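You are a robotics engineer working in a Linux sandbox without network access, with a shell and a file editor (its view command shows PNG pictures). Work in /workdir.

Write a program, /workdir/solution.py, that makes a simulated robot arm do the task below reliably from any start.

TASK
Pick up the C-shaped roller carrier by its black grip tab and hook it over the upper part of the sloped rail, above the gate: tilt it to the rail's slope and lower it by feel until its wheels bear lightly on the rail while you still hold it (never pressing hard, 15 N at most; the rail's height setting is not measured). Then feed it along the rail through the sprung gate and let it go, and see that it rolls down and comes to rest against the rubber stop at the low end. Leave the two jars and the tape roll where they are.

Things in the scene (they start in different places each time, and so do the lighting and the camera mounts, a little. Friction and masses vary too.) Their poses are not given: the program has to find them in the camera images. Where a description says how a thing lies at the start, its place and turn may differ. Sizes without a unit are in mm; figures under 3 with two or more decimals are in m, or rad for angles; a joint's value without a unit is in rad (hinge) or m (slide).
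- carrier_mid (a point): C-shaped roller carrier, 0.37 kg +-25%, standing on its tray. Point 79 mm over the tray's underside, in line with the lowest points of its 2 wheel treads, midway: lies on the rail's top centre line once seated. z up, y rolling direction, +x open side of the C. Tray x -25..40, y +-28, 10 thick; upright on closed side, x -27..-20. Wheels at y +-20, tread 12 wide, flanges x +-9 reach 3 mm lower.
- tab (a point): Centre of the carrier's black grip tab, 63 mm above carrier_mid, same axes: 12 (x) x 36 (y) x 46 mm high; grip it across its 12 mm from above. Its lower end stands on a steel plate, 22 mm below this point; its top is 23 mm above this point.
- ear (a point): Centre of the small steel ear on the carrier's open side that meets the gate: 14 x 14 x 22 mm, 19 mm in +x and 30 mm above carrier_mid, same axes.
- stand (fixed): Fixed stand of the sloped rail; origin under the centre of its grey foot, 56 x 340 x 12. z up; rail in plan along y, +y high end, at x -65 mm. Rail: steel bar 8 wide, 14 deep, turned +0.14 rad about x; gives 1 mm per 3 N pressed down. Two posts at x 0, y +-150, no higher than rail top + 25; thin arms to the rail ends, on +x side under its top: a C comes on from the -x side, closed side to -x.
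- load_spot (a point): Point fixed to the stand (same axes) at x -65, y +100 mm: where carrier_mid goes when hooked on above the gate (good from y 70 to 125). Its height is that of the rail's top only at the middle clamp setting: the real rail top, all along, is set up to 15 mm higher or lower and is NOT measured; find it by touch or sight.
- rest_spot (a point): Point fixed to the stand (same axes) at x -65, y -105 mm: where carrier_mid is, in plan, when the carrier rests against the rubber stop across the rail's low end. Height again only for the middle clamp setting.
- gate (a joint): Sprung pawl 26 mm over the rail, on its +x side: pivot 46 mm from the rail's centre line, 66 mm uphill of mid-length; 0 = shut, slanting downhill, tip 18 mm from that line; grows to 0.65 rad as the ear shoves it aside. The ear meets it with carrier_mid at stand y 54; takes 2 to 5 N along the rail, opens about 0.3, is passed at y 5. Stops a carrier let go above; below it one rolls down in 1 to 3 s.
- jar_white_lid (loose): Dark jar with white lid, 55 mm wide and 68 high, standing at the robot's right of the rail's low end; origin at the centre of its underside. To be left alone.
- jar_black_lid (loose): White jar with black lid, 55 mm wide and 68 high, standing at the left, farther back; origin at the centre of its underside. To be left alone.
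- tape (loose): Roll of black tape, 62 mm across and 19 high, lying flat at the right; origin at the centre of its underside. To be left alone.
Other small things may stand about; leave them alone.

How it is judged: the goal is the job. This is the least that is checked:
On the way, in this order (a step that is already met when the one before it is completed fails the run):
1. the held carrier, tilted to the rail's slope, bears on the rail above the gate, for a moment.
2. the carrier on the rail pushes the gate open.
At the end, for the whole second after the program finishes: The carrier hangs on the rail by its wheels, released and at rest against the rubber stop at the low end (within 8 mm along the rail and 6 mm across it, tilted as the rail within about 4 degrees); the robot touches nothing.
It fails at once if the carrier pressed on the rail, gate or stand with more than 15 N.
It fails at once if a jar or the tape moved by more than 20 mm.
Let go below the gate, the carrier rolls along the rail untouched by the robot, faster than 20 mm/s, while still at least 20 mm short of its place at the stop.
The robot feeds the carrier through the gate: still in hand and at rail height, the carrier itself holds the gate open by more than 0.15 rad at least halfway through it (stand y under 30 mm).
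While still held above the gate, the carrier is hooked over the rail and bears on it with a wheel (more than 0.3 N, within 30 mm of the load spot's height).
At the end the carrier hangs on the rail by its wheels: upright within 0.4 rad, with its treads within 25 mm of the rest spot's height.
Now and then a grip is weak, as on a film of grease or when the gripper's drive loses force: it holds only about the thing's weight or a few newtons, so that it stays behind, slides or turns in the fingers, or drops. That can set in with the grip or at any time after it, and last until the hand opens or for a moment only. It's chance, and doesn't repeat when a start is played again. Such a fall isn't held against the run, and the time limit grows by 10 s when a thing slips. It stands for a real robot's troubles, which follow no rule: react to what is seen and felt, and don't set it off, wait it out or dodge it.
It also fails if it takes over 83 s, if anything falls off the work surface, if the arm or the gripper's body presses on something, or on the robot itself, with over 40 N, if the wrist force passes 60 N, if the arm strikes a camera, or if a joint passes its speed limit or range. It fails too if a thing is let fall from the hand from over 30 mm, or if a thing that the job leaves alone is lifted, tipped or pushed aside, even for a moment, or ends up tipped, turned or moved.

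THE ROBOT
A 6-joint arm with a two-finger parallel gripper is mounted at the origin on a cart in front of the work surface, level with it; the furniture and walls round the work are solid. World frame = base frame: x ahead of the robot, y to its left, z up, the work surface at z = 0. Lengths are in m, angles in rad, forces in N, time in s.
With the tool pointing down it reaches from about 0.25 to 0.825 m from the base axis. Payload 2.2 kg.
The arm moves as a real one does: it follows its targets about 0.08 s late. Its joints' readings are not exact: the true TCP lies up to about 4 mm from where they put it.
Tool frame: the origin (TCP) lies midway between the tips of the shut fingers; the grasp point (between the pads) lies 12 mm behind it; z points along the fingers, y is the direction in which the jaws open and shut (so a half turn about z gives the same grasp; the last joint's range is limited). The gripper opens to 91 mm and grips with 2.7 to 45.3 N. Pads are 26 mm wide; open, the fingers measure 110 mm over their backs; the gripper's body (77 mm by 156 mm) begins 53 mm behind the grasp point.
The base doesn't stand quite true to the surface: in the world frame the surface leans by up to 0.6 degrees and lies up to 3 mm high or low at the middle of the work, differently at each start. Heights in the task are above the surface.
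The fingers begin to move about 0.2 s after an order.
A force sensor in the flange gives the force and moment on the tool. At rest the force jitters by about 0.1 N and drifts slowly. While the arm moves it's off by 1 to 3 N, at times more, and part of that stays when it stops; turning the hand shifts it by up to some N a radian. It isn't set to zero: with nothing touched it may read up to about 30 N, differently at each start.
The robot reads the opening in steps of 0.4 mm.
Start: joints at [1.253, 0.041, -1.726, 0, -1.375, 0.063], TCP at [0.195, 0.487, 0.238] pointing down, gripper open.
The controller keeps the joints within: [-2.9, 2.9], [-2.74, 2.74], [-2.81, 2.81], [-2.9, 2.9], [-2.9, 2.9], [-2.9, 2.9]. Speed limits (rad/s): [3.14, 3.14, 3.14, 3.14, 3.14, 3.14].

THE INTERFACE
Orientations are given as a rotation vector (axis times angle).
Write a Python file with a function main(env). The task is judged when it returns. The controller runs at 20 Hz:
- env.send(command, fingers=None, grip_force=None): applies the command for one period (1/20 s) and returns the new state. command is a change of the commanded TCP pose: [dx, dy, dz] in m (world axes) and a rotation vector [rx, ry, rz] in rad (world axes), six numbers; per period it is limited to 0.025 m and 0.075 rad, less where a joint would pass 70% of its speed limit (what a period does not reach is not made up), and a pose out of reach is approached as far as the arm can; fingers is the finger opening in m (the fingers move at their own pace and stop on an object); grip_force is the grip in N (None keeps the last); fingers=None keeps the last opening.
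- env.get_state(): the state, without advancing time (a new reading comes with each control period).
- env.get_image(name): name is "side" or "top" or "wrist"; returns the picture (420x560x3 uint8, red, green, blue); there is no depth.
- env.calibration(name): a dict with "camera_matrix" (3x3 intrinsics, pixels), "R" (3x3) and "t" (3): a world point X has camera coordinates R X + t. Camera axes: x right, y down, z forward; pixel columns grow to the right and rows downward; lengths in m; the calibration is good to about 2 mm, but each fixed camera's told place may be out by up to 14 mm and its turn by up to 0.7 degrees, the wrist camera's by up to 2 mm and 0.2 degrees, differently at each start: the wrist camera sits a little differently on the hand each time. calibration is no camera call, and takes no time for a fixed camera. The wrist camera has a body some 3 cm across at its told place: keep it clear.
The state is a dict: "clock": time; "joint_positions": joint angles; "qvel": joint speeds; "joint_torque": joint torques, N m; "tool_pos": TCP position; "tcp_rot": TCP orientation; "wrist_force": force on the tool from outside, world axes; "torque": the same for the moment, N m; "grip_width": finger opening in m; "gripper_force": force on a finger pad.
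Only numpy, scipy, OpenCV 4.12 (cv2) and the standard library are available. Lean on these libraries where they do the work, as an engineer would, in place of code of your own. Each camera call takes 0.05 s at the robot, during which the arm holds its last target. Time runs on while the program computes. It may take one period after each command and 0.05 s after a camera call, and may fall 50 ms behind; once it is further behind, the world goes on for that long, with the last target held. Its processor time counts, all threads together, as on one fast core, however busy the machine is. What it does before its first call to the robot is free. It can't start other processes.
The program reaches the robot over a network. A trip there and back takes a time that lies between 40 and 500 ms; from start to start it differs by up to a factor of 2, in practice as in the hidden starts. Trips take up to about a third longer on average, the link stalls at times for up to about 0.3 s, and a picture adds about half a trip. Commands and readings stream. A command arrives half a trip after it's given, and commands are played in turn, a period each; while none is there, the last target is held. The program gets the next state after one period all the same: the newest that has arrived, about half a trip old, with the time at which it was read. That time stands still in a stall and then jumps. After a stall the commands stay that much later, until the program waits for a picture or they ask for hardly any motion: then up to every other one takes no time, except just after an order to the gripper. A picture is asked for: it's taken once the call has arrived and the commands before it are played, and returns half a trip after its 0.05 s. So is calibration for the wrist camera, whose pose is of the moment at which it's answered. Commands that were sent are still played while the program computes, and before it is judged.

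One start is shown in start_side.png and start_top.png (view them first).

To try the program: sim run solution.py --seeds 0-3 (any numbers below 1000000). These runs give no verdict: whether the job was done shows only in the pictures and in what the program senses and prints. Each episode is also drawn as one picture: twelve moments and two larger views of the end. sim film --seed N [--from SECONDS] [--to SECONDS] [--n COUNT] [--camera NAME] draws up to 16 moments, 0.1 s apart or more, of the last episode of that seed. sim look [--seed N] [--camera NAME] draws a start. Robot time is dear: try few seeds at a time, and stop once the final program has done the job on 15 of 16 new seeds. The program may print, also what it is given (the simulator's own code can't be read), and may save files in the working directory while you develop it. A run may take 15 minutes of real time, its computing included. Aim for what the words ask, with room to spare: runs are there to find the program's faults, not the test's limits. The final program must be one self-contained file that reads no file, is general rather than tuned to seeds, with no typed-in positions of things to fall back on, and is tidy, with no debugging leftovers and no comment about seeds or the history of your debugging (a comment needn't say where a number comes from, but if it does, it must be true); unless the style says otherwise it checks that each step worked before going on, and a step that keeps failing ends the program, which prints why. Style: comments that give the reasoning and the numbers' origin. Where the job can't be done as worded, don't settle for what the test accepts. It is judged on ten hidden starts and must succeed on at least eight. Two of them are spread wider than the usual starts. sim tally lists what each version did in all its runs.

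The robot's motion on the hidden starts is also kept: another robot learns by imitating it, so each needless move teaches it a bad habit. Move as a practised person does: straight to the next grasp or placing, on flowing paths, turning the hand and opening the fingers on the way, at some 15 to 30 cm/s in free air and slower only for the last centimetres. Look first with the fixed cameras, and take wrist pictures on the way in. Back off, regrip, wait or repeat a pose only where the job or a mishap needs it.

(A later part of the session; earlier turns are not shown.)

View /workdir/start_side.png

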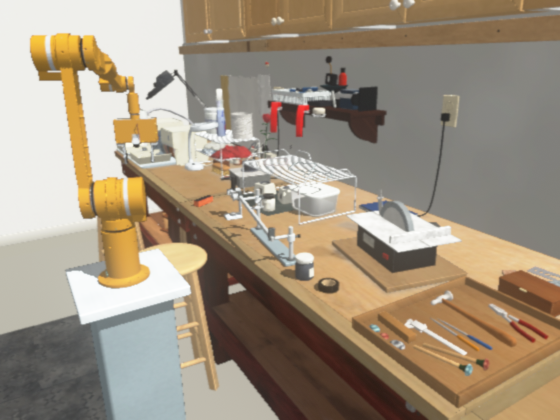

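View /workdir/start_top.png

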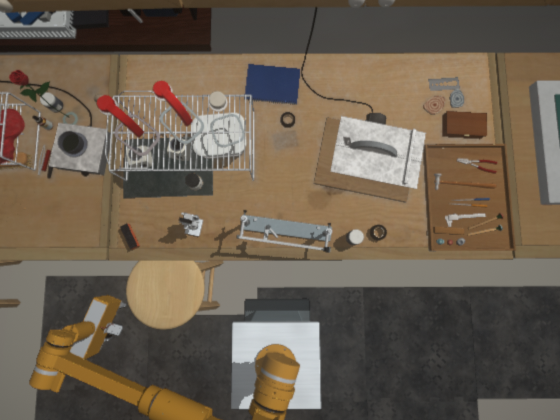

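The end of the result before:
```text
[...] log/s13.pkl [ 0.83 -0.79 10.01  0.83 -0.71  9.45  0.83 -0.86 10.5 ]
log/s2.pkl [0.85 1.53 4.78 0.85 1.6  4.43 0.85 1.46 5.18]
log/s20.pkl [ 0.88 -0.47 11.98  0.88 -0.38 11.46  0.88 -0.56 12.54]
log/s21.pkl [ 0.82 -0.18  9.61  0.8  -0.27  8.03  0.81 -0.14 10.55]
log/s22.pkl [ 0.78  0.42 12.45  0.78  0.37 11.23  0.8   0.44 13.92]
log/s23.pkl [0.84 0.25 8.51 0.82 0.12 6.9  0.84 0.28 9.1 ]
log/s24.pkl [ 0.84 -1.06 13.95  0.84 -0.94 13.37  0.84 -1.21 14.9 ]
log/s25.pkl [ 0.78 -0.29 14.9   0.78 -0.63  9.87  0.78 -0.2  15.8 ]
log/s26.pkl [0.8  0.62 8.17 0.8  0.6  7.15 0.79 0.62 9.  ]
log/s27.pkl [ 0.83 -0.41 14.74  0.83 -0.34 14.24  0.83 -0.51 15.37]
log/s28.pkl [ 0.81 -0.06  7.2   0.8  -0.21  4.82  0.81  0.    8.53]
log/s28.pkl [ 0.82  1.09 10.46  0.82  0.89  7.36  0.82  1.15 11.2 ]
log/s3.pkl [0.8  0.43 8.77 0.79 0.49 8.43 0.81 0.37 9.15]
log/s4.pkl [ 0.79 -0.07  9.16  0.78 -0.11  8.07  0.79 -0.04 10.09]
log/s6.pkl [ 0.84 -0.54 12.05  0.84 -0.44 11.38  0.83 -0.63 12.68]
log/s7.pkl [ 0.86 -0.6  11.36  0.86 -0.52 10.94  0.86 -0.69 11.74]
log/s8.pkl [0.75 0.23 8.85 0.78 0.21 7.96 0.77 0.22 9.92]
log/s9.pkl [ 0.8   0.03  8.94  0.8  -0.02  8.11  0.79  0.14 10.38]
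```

```bash
cd /workdir; awk 'length>112{print FNR": "length}' solution.py; sim run solution.py --seeds 200-215 | grep -v 'drawn'
```

```text
seed 200: ran (20.63 s, 2.74 s of it while the program computed)
  peaks (forces smoothed over 0.04 s; joint_speed as a share of its limit): {'wrist_N': 4.97, 'joint_speed': 0.31}
  printed:
      4.2 s  the carrier stands at [0.561 0.233], fit 0.82
      9.5 s  hooked over the rail, which is set 146 mm high, fit 0.80
     12.5 s  the wheels touch, -1.0 mm from where they were expected to
     12.9 s  bearing on the rail with 2.6 N
     16.4 s  through the gate, at -12 mm
     19.3 s  done: the carrier rests against the stop
seed 201: ran (19.62 s, 1.72 s of it while the program computed)
  peaks (forces smoothed over 0.04 s; joint_speed as a share of its limit): {'wrist_N': 4.86, 'joint_speed': 0.33}
  printed:
      3.3 s  the carrier stands at [0.438 0.335], fit 0.84
      8.7 s  hooked over the rail, which is set 150 mm high, fit 0.82
     11.6 s  the wheels touch, -1.6 mm from where they were expected to
     12.0 s  bearing on the rail with 2.6 N
     15.6 s  through the gate, at -12 mm
     18.3 s  done: the carrier rests against the stop
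seed 202: ran (20.06 s, 1.5 s of it while the program computed)
  peaks (forces smoothed over 0.04 s; joint_speed as a share of its limit): {'wrist_N': 5.57, 'joint_speed': 0.23}
  printed:
      3.5 s  the carrier stands at [0.509 0.297], fit 0.85
      8.9 s  hooked over the rail, which is set 138 mm high, fit 0.83
     12.6 s  the wheels touch, -2.2 mm from where they were expected to
     13.0 s  bearing on the rail with 2.4 N
     16.5 s  through the gate, at -11 mm
     18.7 s  done: the carrier rests against the stop
seed 203: ran (21.34 s, 2.46 s of it while the program computed)
  peaks (forces smoothed over 0.04 s; joint_speed as a share of its limit): {'wrist_N': 4.74, 'joint_speed': 0.37}
  printed:
      3.8 s  the carrier stands at [0.481 0.473], fit 0.87
     11.1 s  hooked over the rail, which is set 135 mm high, fit 0.83
     13.4 s  the wheels touch, +1.9 mm from where they were expected to
     13.8 s  bearing on the rail with 2.6 N
     17.4 s  through the gate, at -11 mm
     20.0 s  done: the carrier rests against the stop
seed 204: ran (21.97 s, 0.73 s of it while the program computed)
  peaks (forces smoothed over 0.04 s; joint_speed as a share of its limit): {'wrist_N': 4.94, 'joint_speed': 0.31}
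  printed:
      2.3 s  the carrier stands at [0.459 0.354], fit 0.87
      4.6 s  the carrier has moved in the fingers by 5 mm and 0.00 rad, fit 0.86
      5.8 s  the grip went weak, so the carrier was put down
     11.6 s  hooked over the rail, which is set 130 mm high, fit 0.80
     14.5 s  the wheels touch, -1.1 mm from where they were expected to
     14.9 s  bearing on the rail with 2.0 N
     18.4 s  through the gate, at -12 mm
     20.6 s  done: the carrier rests against the stop
seed 205: ran (18.62 s, 0.68 s of it while the program computed)
  peaks (forces smoothed over 0.04 s; joint_speed as a share of its limit): {'wrist_N': 4.85, 'joint_speed': 0.3}
  printed:
      2.6 s  the carrier stands at [0.436 0.227], fit 0.89
      8.3 s  hooked over the rail, which is set 142 mm high, fit 0.86
     11.1 s  the wheels touch, -1.0 mm from where they were expected to
     11.5 s  bearing on the rail with 2.9 N
     15.0 s  through the gate, at -11 mm
     17.3 s  done: the carrier rests against the stop
seed 206: ran (17.98 s, 0.62 s of it while the program computed)
  peaks (forces smoothed over 0.04 s; joint_speed as a share of its limit): {'wrist_N': 5.32, 'joint_speed': 0.3}
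  printed:
      2.1 s  the carrier stands at [0.48  0.415], fit 0.82
      8.6 s  hooked over the rail, which is set 149 mm high, fit 0.83
     10.4 s  the wheels touch, +1.7 mm from where they were expected to
     10.8 s  bearing on the rail with 2.5 N
     14.4 s  through the gate, at -11 mm
     16.7 s  done: the carrier rests against the stop
seed 207: ran (19.93 s, 1.25 s of it while the program computed)
  peaks (forces smoothed over 0.04 s; joint_speed as a share of its limit): {'wrist_N': 4.63, 'joint_speed': 0.5}
  printed:
      2.9 s  the carrier stands at [0.504 0.484], fit 0.88
      9.3 s  hooked over the rail, which is set 150 mm high, fit 0.79
     12.4 s  the wheels touch, -1.6 mm from where they were expected to
     12.8 s  bearing on the rail with 2.7 N
     16.3 s  through the gate, at -12 mm
     18.6 s  done: the carrier rests against the stop
seed 208: ran (18.56 s, 1.18 s of it while the program computed)
  peaks (forces smoothed over 0.04 s; joint_speed as a share of its limit): {'wrist_N': 6.03, 'joint_speed': 0.52}
  printed:
      2.1 s  the carrier stands at [0.429 0.403], fit 0.81
      7.5 s  hooked over the rail, which is set 157 mm high, fit 0.79
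     10.2 s  the wheels touch, -0.5 mm from where they were expected to
     10.6 s  bearing on the rail with 2.9 N
     14.1 s  through the gate, at -12 mm
     17.2 s  done: the carrier rests against the stop
seed 209: ran (17.73 s, 0.28 s of it while the program computed)
  peaks (forces smoothed over 0.04 s; joint_speed as a share of its limit): {'wrist_N': 5.38, 'joint_speed': 0.45}
  printed:
      2.1 s  the carrier stands at [0.476 0.411], fit 0.78
      7.5 s  hooked over the rail, which is set 133 mm high, fit 0.83
     10.3 s  the wheels touch, -1.4 mm from where they were expected to
     10.7 s  bearing on the rail with 2.2 N
     14.2 s  through the gate, at -11 mm
     16.4 s  done: the carrier rests against the stop
seed 210: ran (19.3 s, 1.23 s of it while the program computed)
  peaks (forces smoothed over 0.04 s; joint_speed as a share of its limit): {'wrist_N': 5.05, 'joint_speed': 0.57}
  printed:
      3.0 s  the carrier stands at [0.467 0.28 ], fit 0.86
      8.8 s  hooked over the rail, which is set 131 mm high, fit 0.80
     11.6 s  the wheels touch, -0.8 mm from where they were expected to
     11.9 s  bearing on the rail with 2.0 N
     15.5 s  through the gate, at -12 mm
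     18.0 s  done: the carrier rests against the stop
seed 211: ran (19.32 s, 0.72 s of it while the program computed)
  peaks (forces smoothed over 0.04 s; joint_speed as a share of its limit): {'wrist_N': 4.96, 'joint_speed': 0.39}
  printed:
      2.7 s  the carrier stands at [0.57  0.354], fit 0.85
      8.8 s  hooked over the rail, which is set 138 mm high, fit 0.86
     11.4 s  the wheels touch, +0.2 mm from where they were expected to
     11.8 s  bearing on the rail with 2.8 N
     15.4 s  through the gate, at -11 mm
     18.0 s  done: the carrier rests against the stop
seed 212: ran (18.8 s, 0.91 s of it while the program computed)
  peaks (forces smoothed over 0.04 s; joint_speed as a share of its limit): {'wrist_N': 5.0, 'joint_speed': 0.54}
  printed:
      2.2 s  the carrier stands at [0.433 0.452], fit 0.85
      8.1 s  hooked over the rail, which is set 135 mm high, fit 0.76
     11.0 s  the wheels touch, -0.7 mm from where they were expected to
     11.4 s  bearing on the rail with 3.1 N
     14.9 s  through the gate, at -12 mm
     17.5 s  done: the carrier rests against the stop
seed 213: ran (18.63 s, 0.93 s of it while the program computed)
  peaks (forces smoothed over 0.04 s; joint_speed as a share of its limit): {'wrist_N': 5.97, 'joint_speed': 0.47}
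  printed:
      2.1 s  the carrier stands at [0.464 0.435], fit 0.81
      7.9 s  hooked over the rail, which is set 139 mm high, fit 0.84
     10.8 s  the wheels touch, -0.8 mm from where they were expected to
     11.2 s  bearing on the rail with 2.3 N
     14.8 s  through the gate, at -12 mm
     17.3 s  done: the carrier rests against the stop
seed 214: ran (19.42 s, 1.3 s of it while the program computed)
  peaks (forces smoothed over 0.04 s; joint_speed as a share of its limit): {'wrist_N': 5.85, 'joint_speed': 0.41}
  printed:
      2.9 s  the carrier stands at [0.422 0.481], fit 0.84
      9.0 s  hooked over the rail, which is set 144 mm high, fit 0.77
     11.6 s  the wheels touch, -0.9 mm from where they were expected to
     12.0 s  bearing on the rail with 2.5 N
     15.7 s  through the gate, at -11 mm
     18.1 s  done: the carrier rests against the stop
seed 215: ran (21.83 s, 0.77 s of it while the program computed)
  peaks (forces smoothed over 0.04 s; joint_speed as a share of its limit): {'wrist_N': 4.51, 'joint_speed': 0.33}
  printed:
      2.4 s  the carrier stands at [0.491 0.278], fit 0.84
      5.3 s  the grip went weak, so the carrier was put down
     12.2 s  hooked over the rail, which is set 144 mm high, fit 0.85
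     14.3 s  the wheels touch, +1.5 mm from where they were expected to
     14.7 s  bearing on the rail with 2.6 N
     18.2 s  through the gate, at -11 mm
     20.5 s  done: the carrier rests against the stop
16 run
```

```bash
cd /workdir; python3 -c "
import cv2,glob,numpy as np
o=[]
for s in range(200,216):
    im=cv2.imread(glob.glob(f'pics/film_*_{s}.png')[0]);o.append(np.hstack([im[675:1125,130:430],cv2.resize(im[790:1015,800:1050],(300*250//150,450))[:,:]]))
cv2.imwrite('dev/a.png',cv2.resize(np.vstack([np.hstack(o[i:i+4]) for i in range(0,16,4)]),None,fx=.7,fy=.7,interpolation=cv2.INTER_AREA))"; sim tally | tail -8; grep -n 'print\|open(' solution.py; rm -rf __pycache__
```

View /workdir/dev/a.png

```text
version 15, dev/run_26.py: 1 runs, on seeds 26; peak wrist force 6 N, highest fall 0 mm, largest shift of a thing to be left alone 0 mm
version 16, dev/run_27.py: 1 runs, on seeds 27; peak wrist force 6 N, highest fall 72 mm, largest shift of a thing to be left alone 0 mm
version 17, dev/run_28.py: 1 runs, on seeds 28; peak wrist force 5 N, highest fall 4 mm, largest shift of a thing to be left alone 0 mm
version 18, dev/run_27.py: 1 runs, on seeds 27; peak wrist force 9 N, highest fall 82 mm, largest shift of a thing to be left alone 0 mm
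version 19, dev/run_28.py: 1 runs, on seeds 28; peak wrist force 5 N, highest fall 5 mm, largest shift of a thing to be left alone 0 mm
version 20, solution.py: 8 runs, on seeds 100-107; peak wrist force 6 N, highest fall 0 mm, largest shift of a thing to be left alone 1 mm
version 21, dev/run.py: 1 runs, on seeds 105; peak wrist force 6 N, highest fall 0 mm, largest shift of a thing to be left alone 0 mm
version 22, solution.py as it stands: 16 runs, on seeds 200-215; peak wrist force 6 N, highest fall 0 mm, largest shift of a thing to be left alone 2 mm
623:    def open(self):
665:        print(f"{self.arm.state['clock']:5.1f} s  {text}")
785:        arm.open()
916:                arm.open()
930:        arm.open()
936:        arm.open()
974:        arm.open()
1034:        arm.open()
1091:        print("stopped:", why)
```

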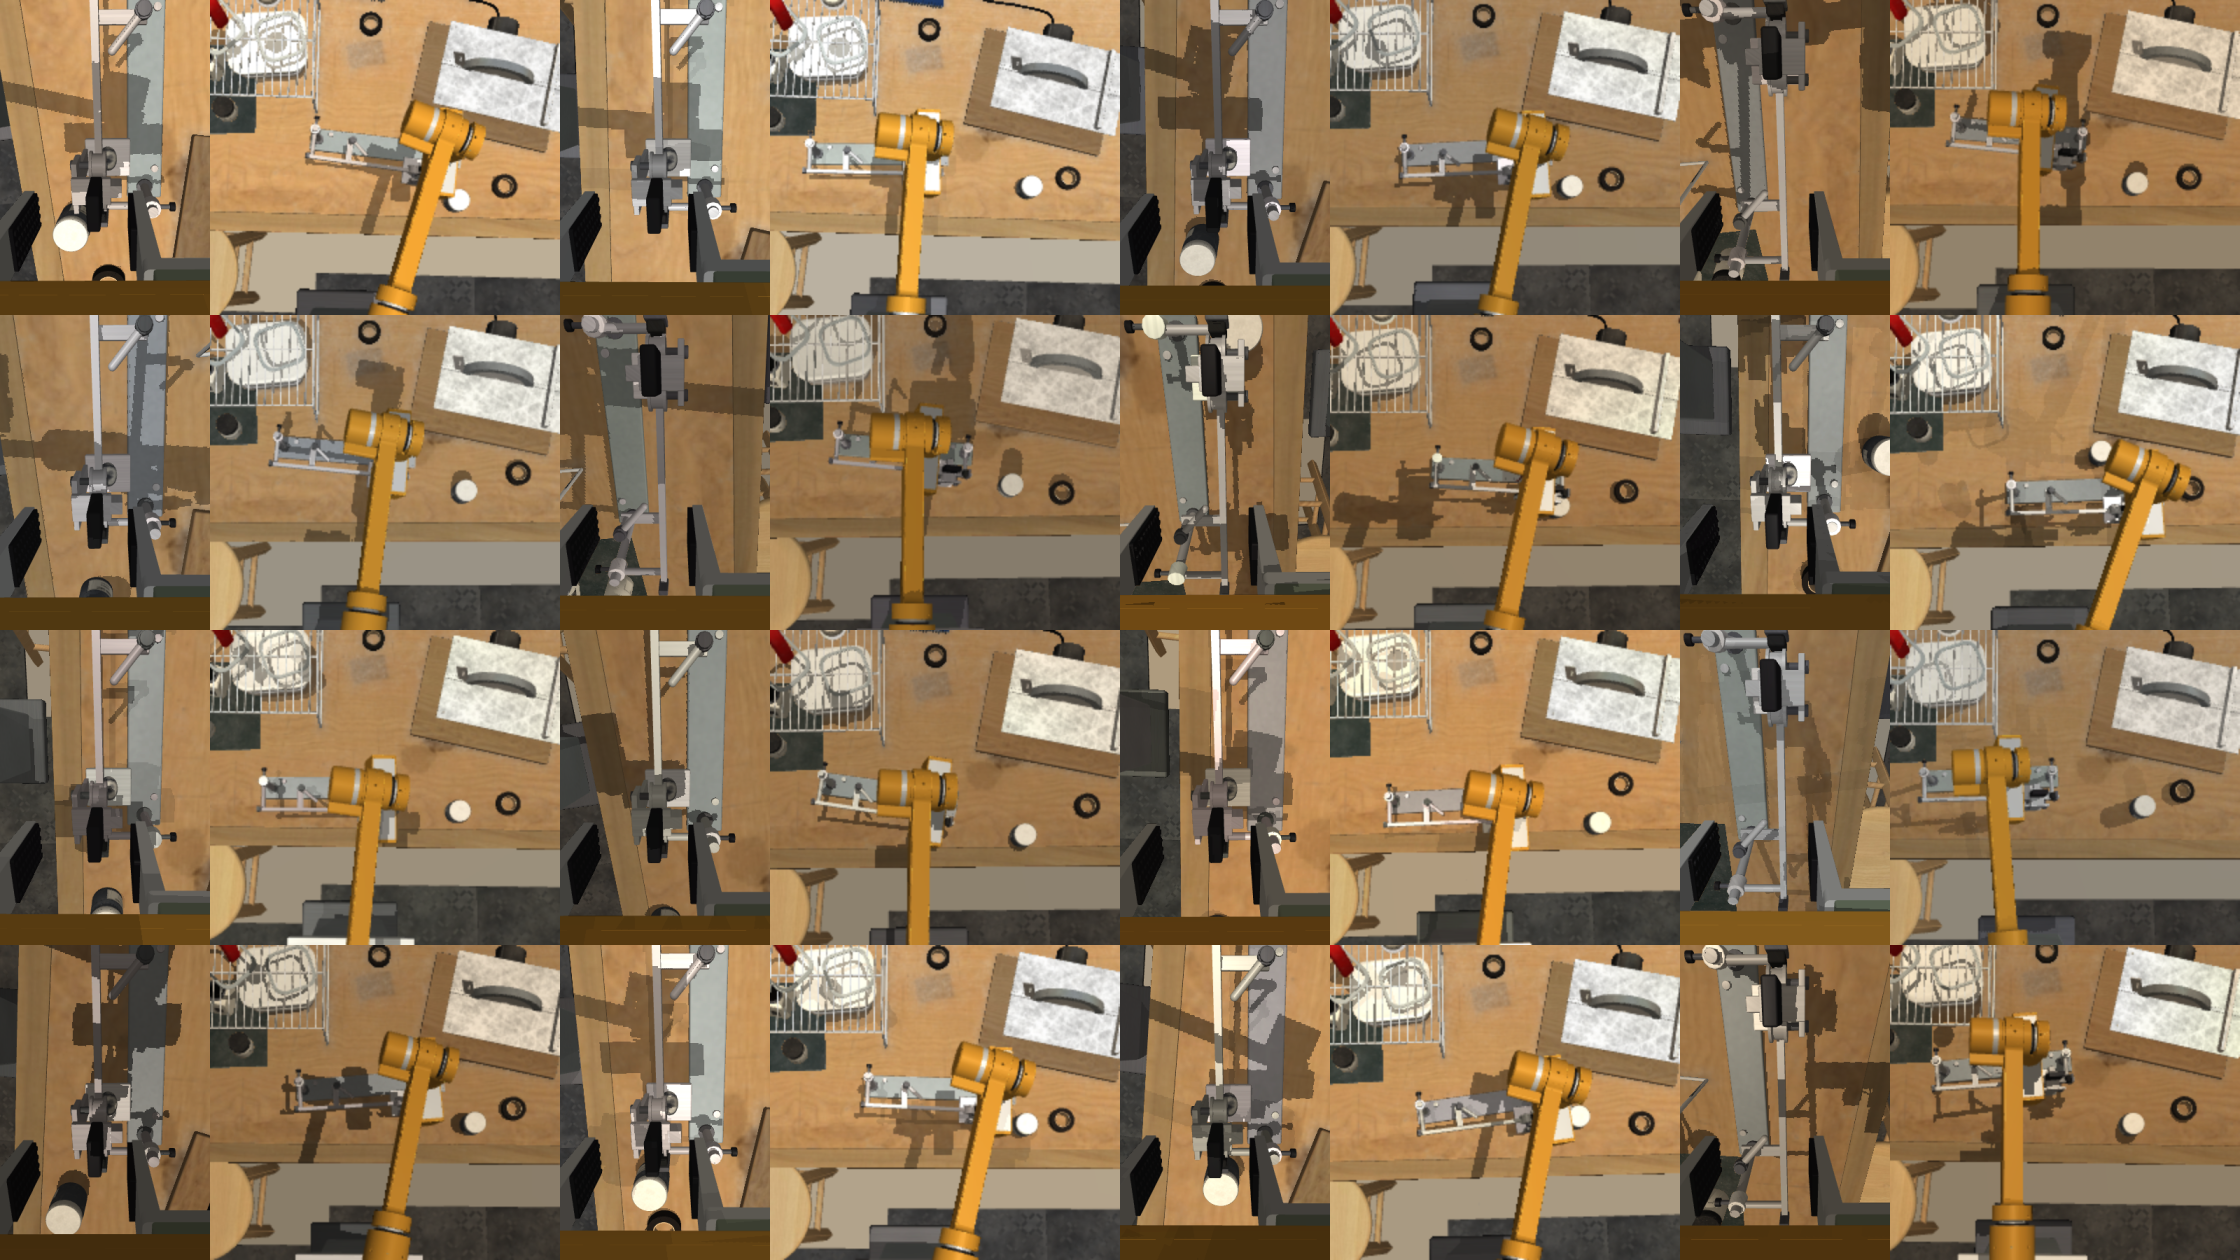

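```bash
cd /workdir; sim tally | cut -c1-200; sim film --seed 206 --from 14.3 --to 17.3 --n 16 --camera wrist; sim film --seed 206 --from 14.3 --to 17.3 --n 4 --camera side
```

```text
versions 1-10: 23 runs
version 11, dev/run_21.py: 1 runs, on seeds 21; peak wrist force 8 N, highest fall 37 mm, largest shift of a thing to be left alone 0 mm
version 12, dev/run_22.py: 1 runs, on seeds 22; peak wrist force 9 N, highest fall 67 mm, largest shift of a thing to be left alone 0 mm
version 13, dev/run_23.py: 1 runs, on seeds 23; peak wrist force 6 N, highest fall 0 mm, largest shift of a thing to be left alone 0 mm
version 14, dev/run_25.py: 1 runs, on seeds 25; peak wrist force 4 N, highest fall 0 mm, largest shift of a thing to be left alone 0 mm
version 15, dev/run_26.py: 1 runs, on seeds 26; peak wrist force 6 N, highest fall 0 mm, largest shift of a thing to be left alone 0 mm
version 16, dev/run_27.py: 1 runs, on seeds 27; peak wrist force 6 N, highest fall 72 mm, largest shift of a thing to be left alone 0 mm
version 17, dev/run_28.py: 1 runs, on seeds 28; peak wrist force 5 N, highest fall 4 mm, largest shift of a thing to be left alone 0 mm
version 18, dev/run_27.py: 1 runs, on seeds 27; peak wrist force 9 N, highest fall 82 mm, largest shift of a thing to be left alone 0 mm
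version 19, dev/run_28.py: 1 runs, on seeds 28; peak wrist force 5 N, highest fall 5 mm, largest shift of a thing to be left alone 0 mm
version 20, solution.py: 8 runs, on seeds 100-107; peak wrist force 6 N, highest fall 0 mm, largest shift of a thing to be left alone 1 mm
version 21, dev/run.py: 1 runs, on seeds 105; peak wrist force 6 N, highest fall 0 mm, largest shift of a thing to be left alone 0 mm
version 22, solution.py as it stands: 16 runs, on seeds 200-215; peak wrist force 6 N, highest fall 0 mm, largest shift of a thing to be left alone 2 mm
picture: /workdir/pics/part_2_206.png
picture: /workdir/pics/part_3_206.png
```

View /workdir/pics/part_2_206.png

View /workdir/pics/part_3_206.png

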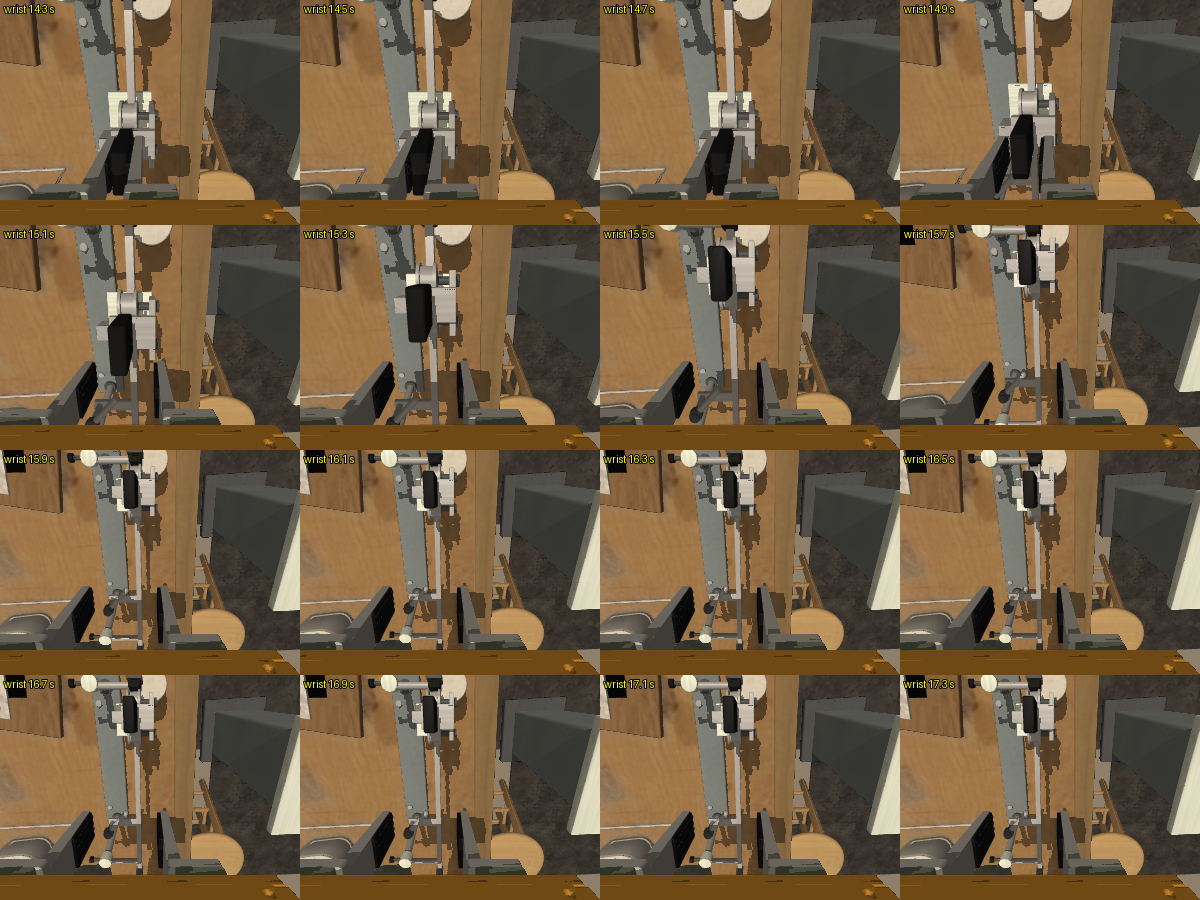

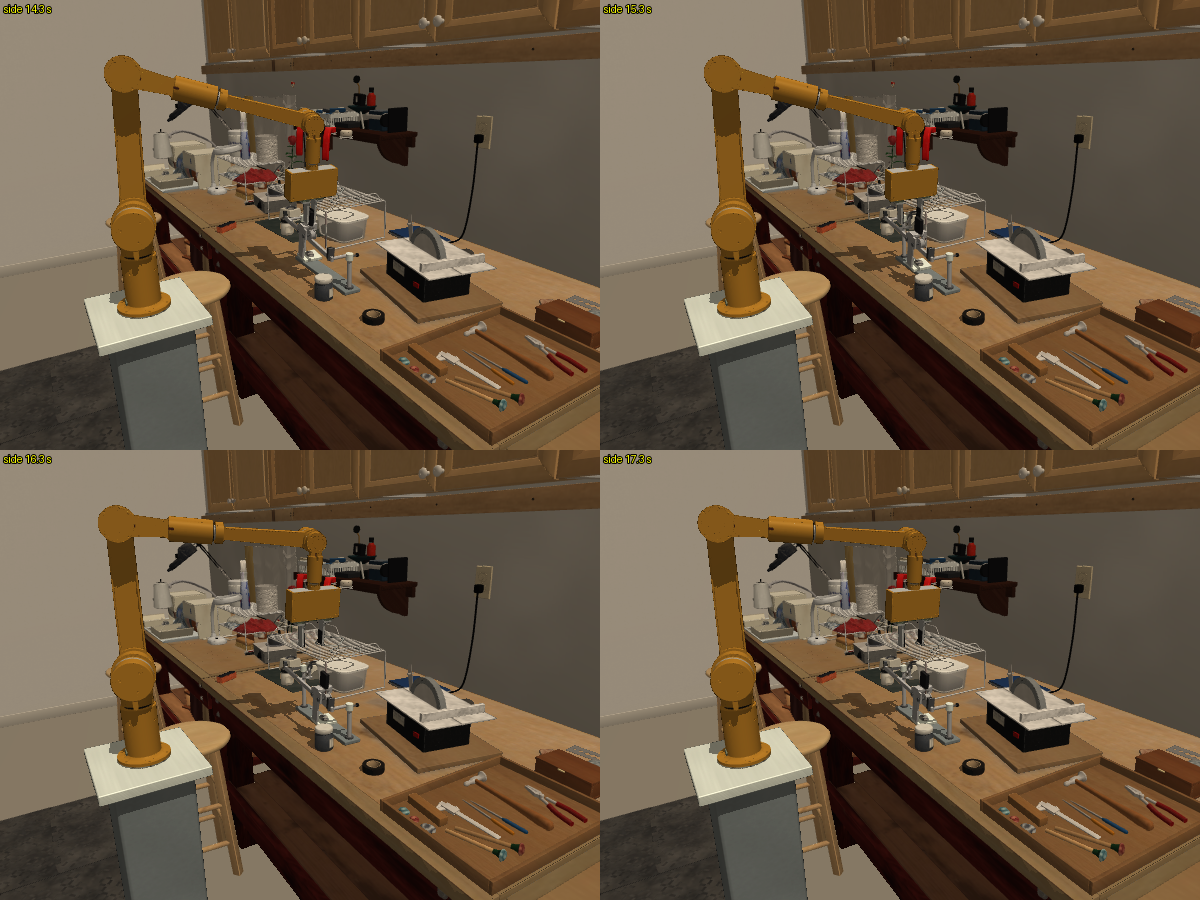

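```bash
cd /workdir; for t in 0.1 14.3 17.3; do sim film --seed 206 --from $t --to $t --n 1 --camera side; done
python3 - <<'E'
import cv2,glob,os,numpy as np
fs=sorted(glob.glob('pics/part_*_206.png'),key=os.path.getmtime)[-3:];ims=[cv2.imread(f) for f in fs];print(fs,ims[0].shape)
k=ims[0].shape[1]/600
cr=[cv2.resize(i[int(255*k):int(310*k),int(298*k):int(365*k)],(603,495),interpolation=cv2.INTER_CUBIC) for i in ims]
cv2.imwrite('dev/a.png',np.vstack([np.hstack(cr),np.hstack([cr[0]*0,cv2.absdiff(cr[0],cr[1])*3,cv2.absdiff(cr[1],cr[2])*3])]))
E
cat > dev/idle.py <<'E'
import numpy as np
def main(env):
    for _ in range(10): env.send(np.zeros(6))
E
sim run dev/idle.py --seeds 200-215 | tail -1; sim tally | tail -2
```

View /workdir/dev/a.png

```text
picture: /workdir/pics/part_4_206.png
picture: /workdir/pics/part_5_206.png
picture: /workdir/pics/part_6_206.png
['pics/part_4_206.png', 'pics/part_5_206.png', 'pics/part_6_206.png'] (450, 1200, 3)
16 run
version 22, solution.py as it stands: 16 runs, on seeds 200-215; peak wrist force 6 N, highest fall 0 mm, largest shift of a thing to be left alone 2 mm
version 23, dev/idle.py: 16 runs, on seeds 200-215; peak wrist force 0 N, highest fall 0 mm, largest shift of a thing to be left alone 0 mm
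Traceback (most recent call last):
  File "<stdin>", line 4, in <module>
cv2.error: OpenCV(4.12.0) /io/opencv/modules/imgproc/src/resize.cpp:4208: error: (-215:Assertion failed) !ssize.empty() in function 'resize'
```

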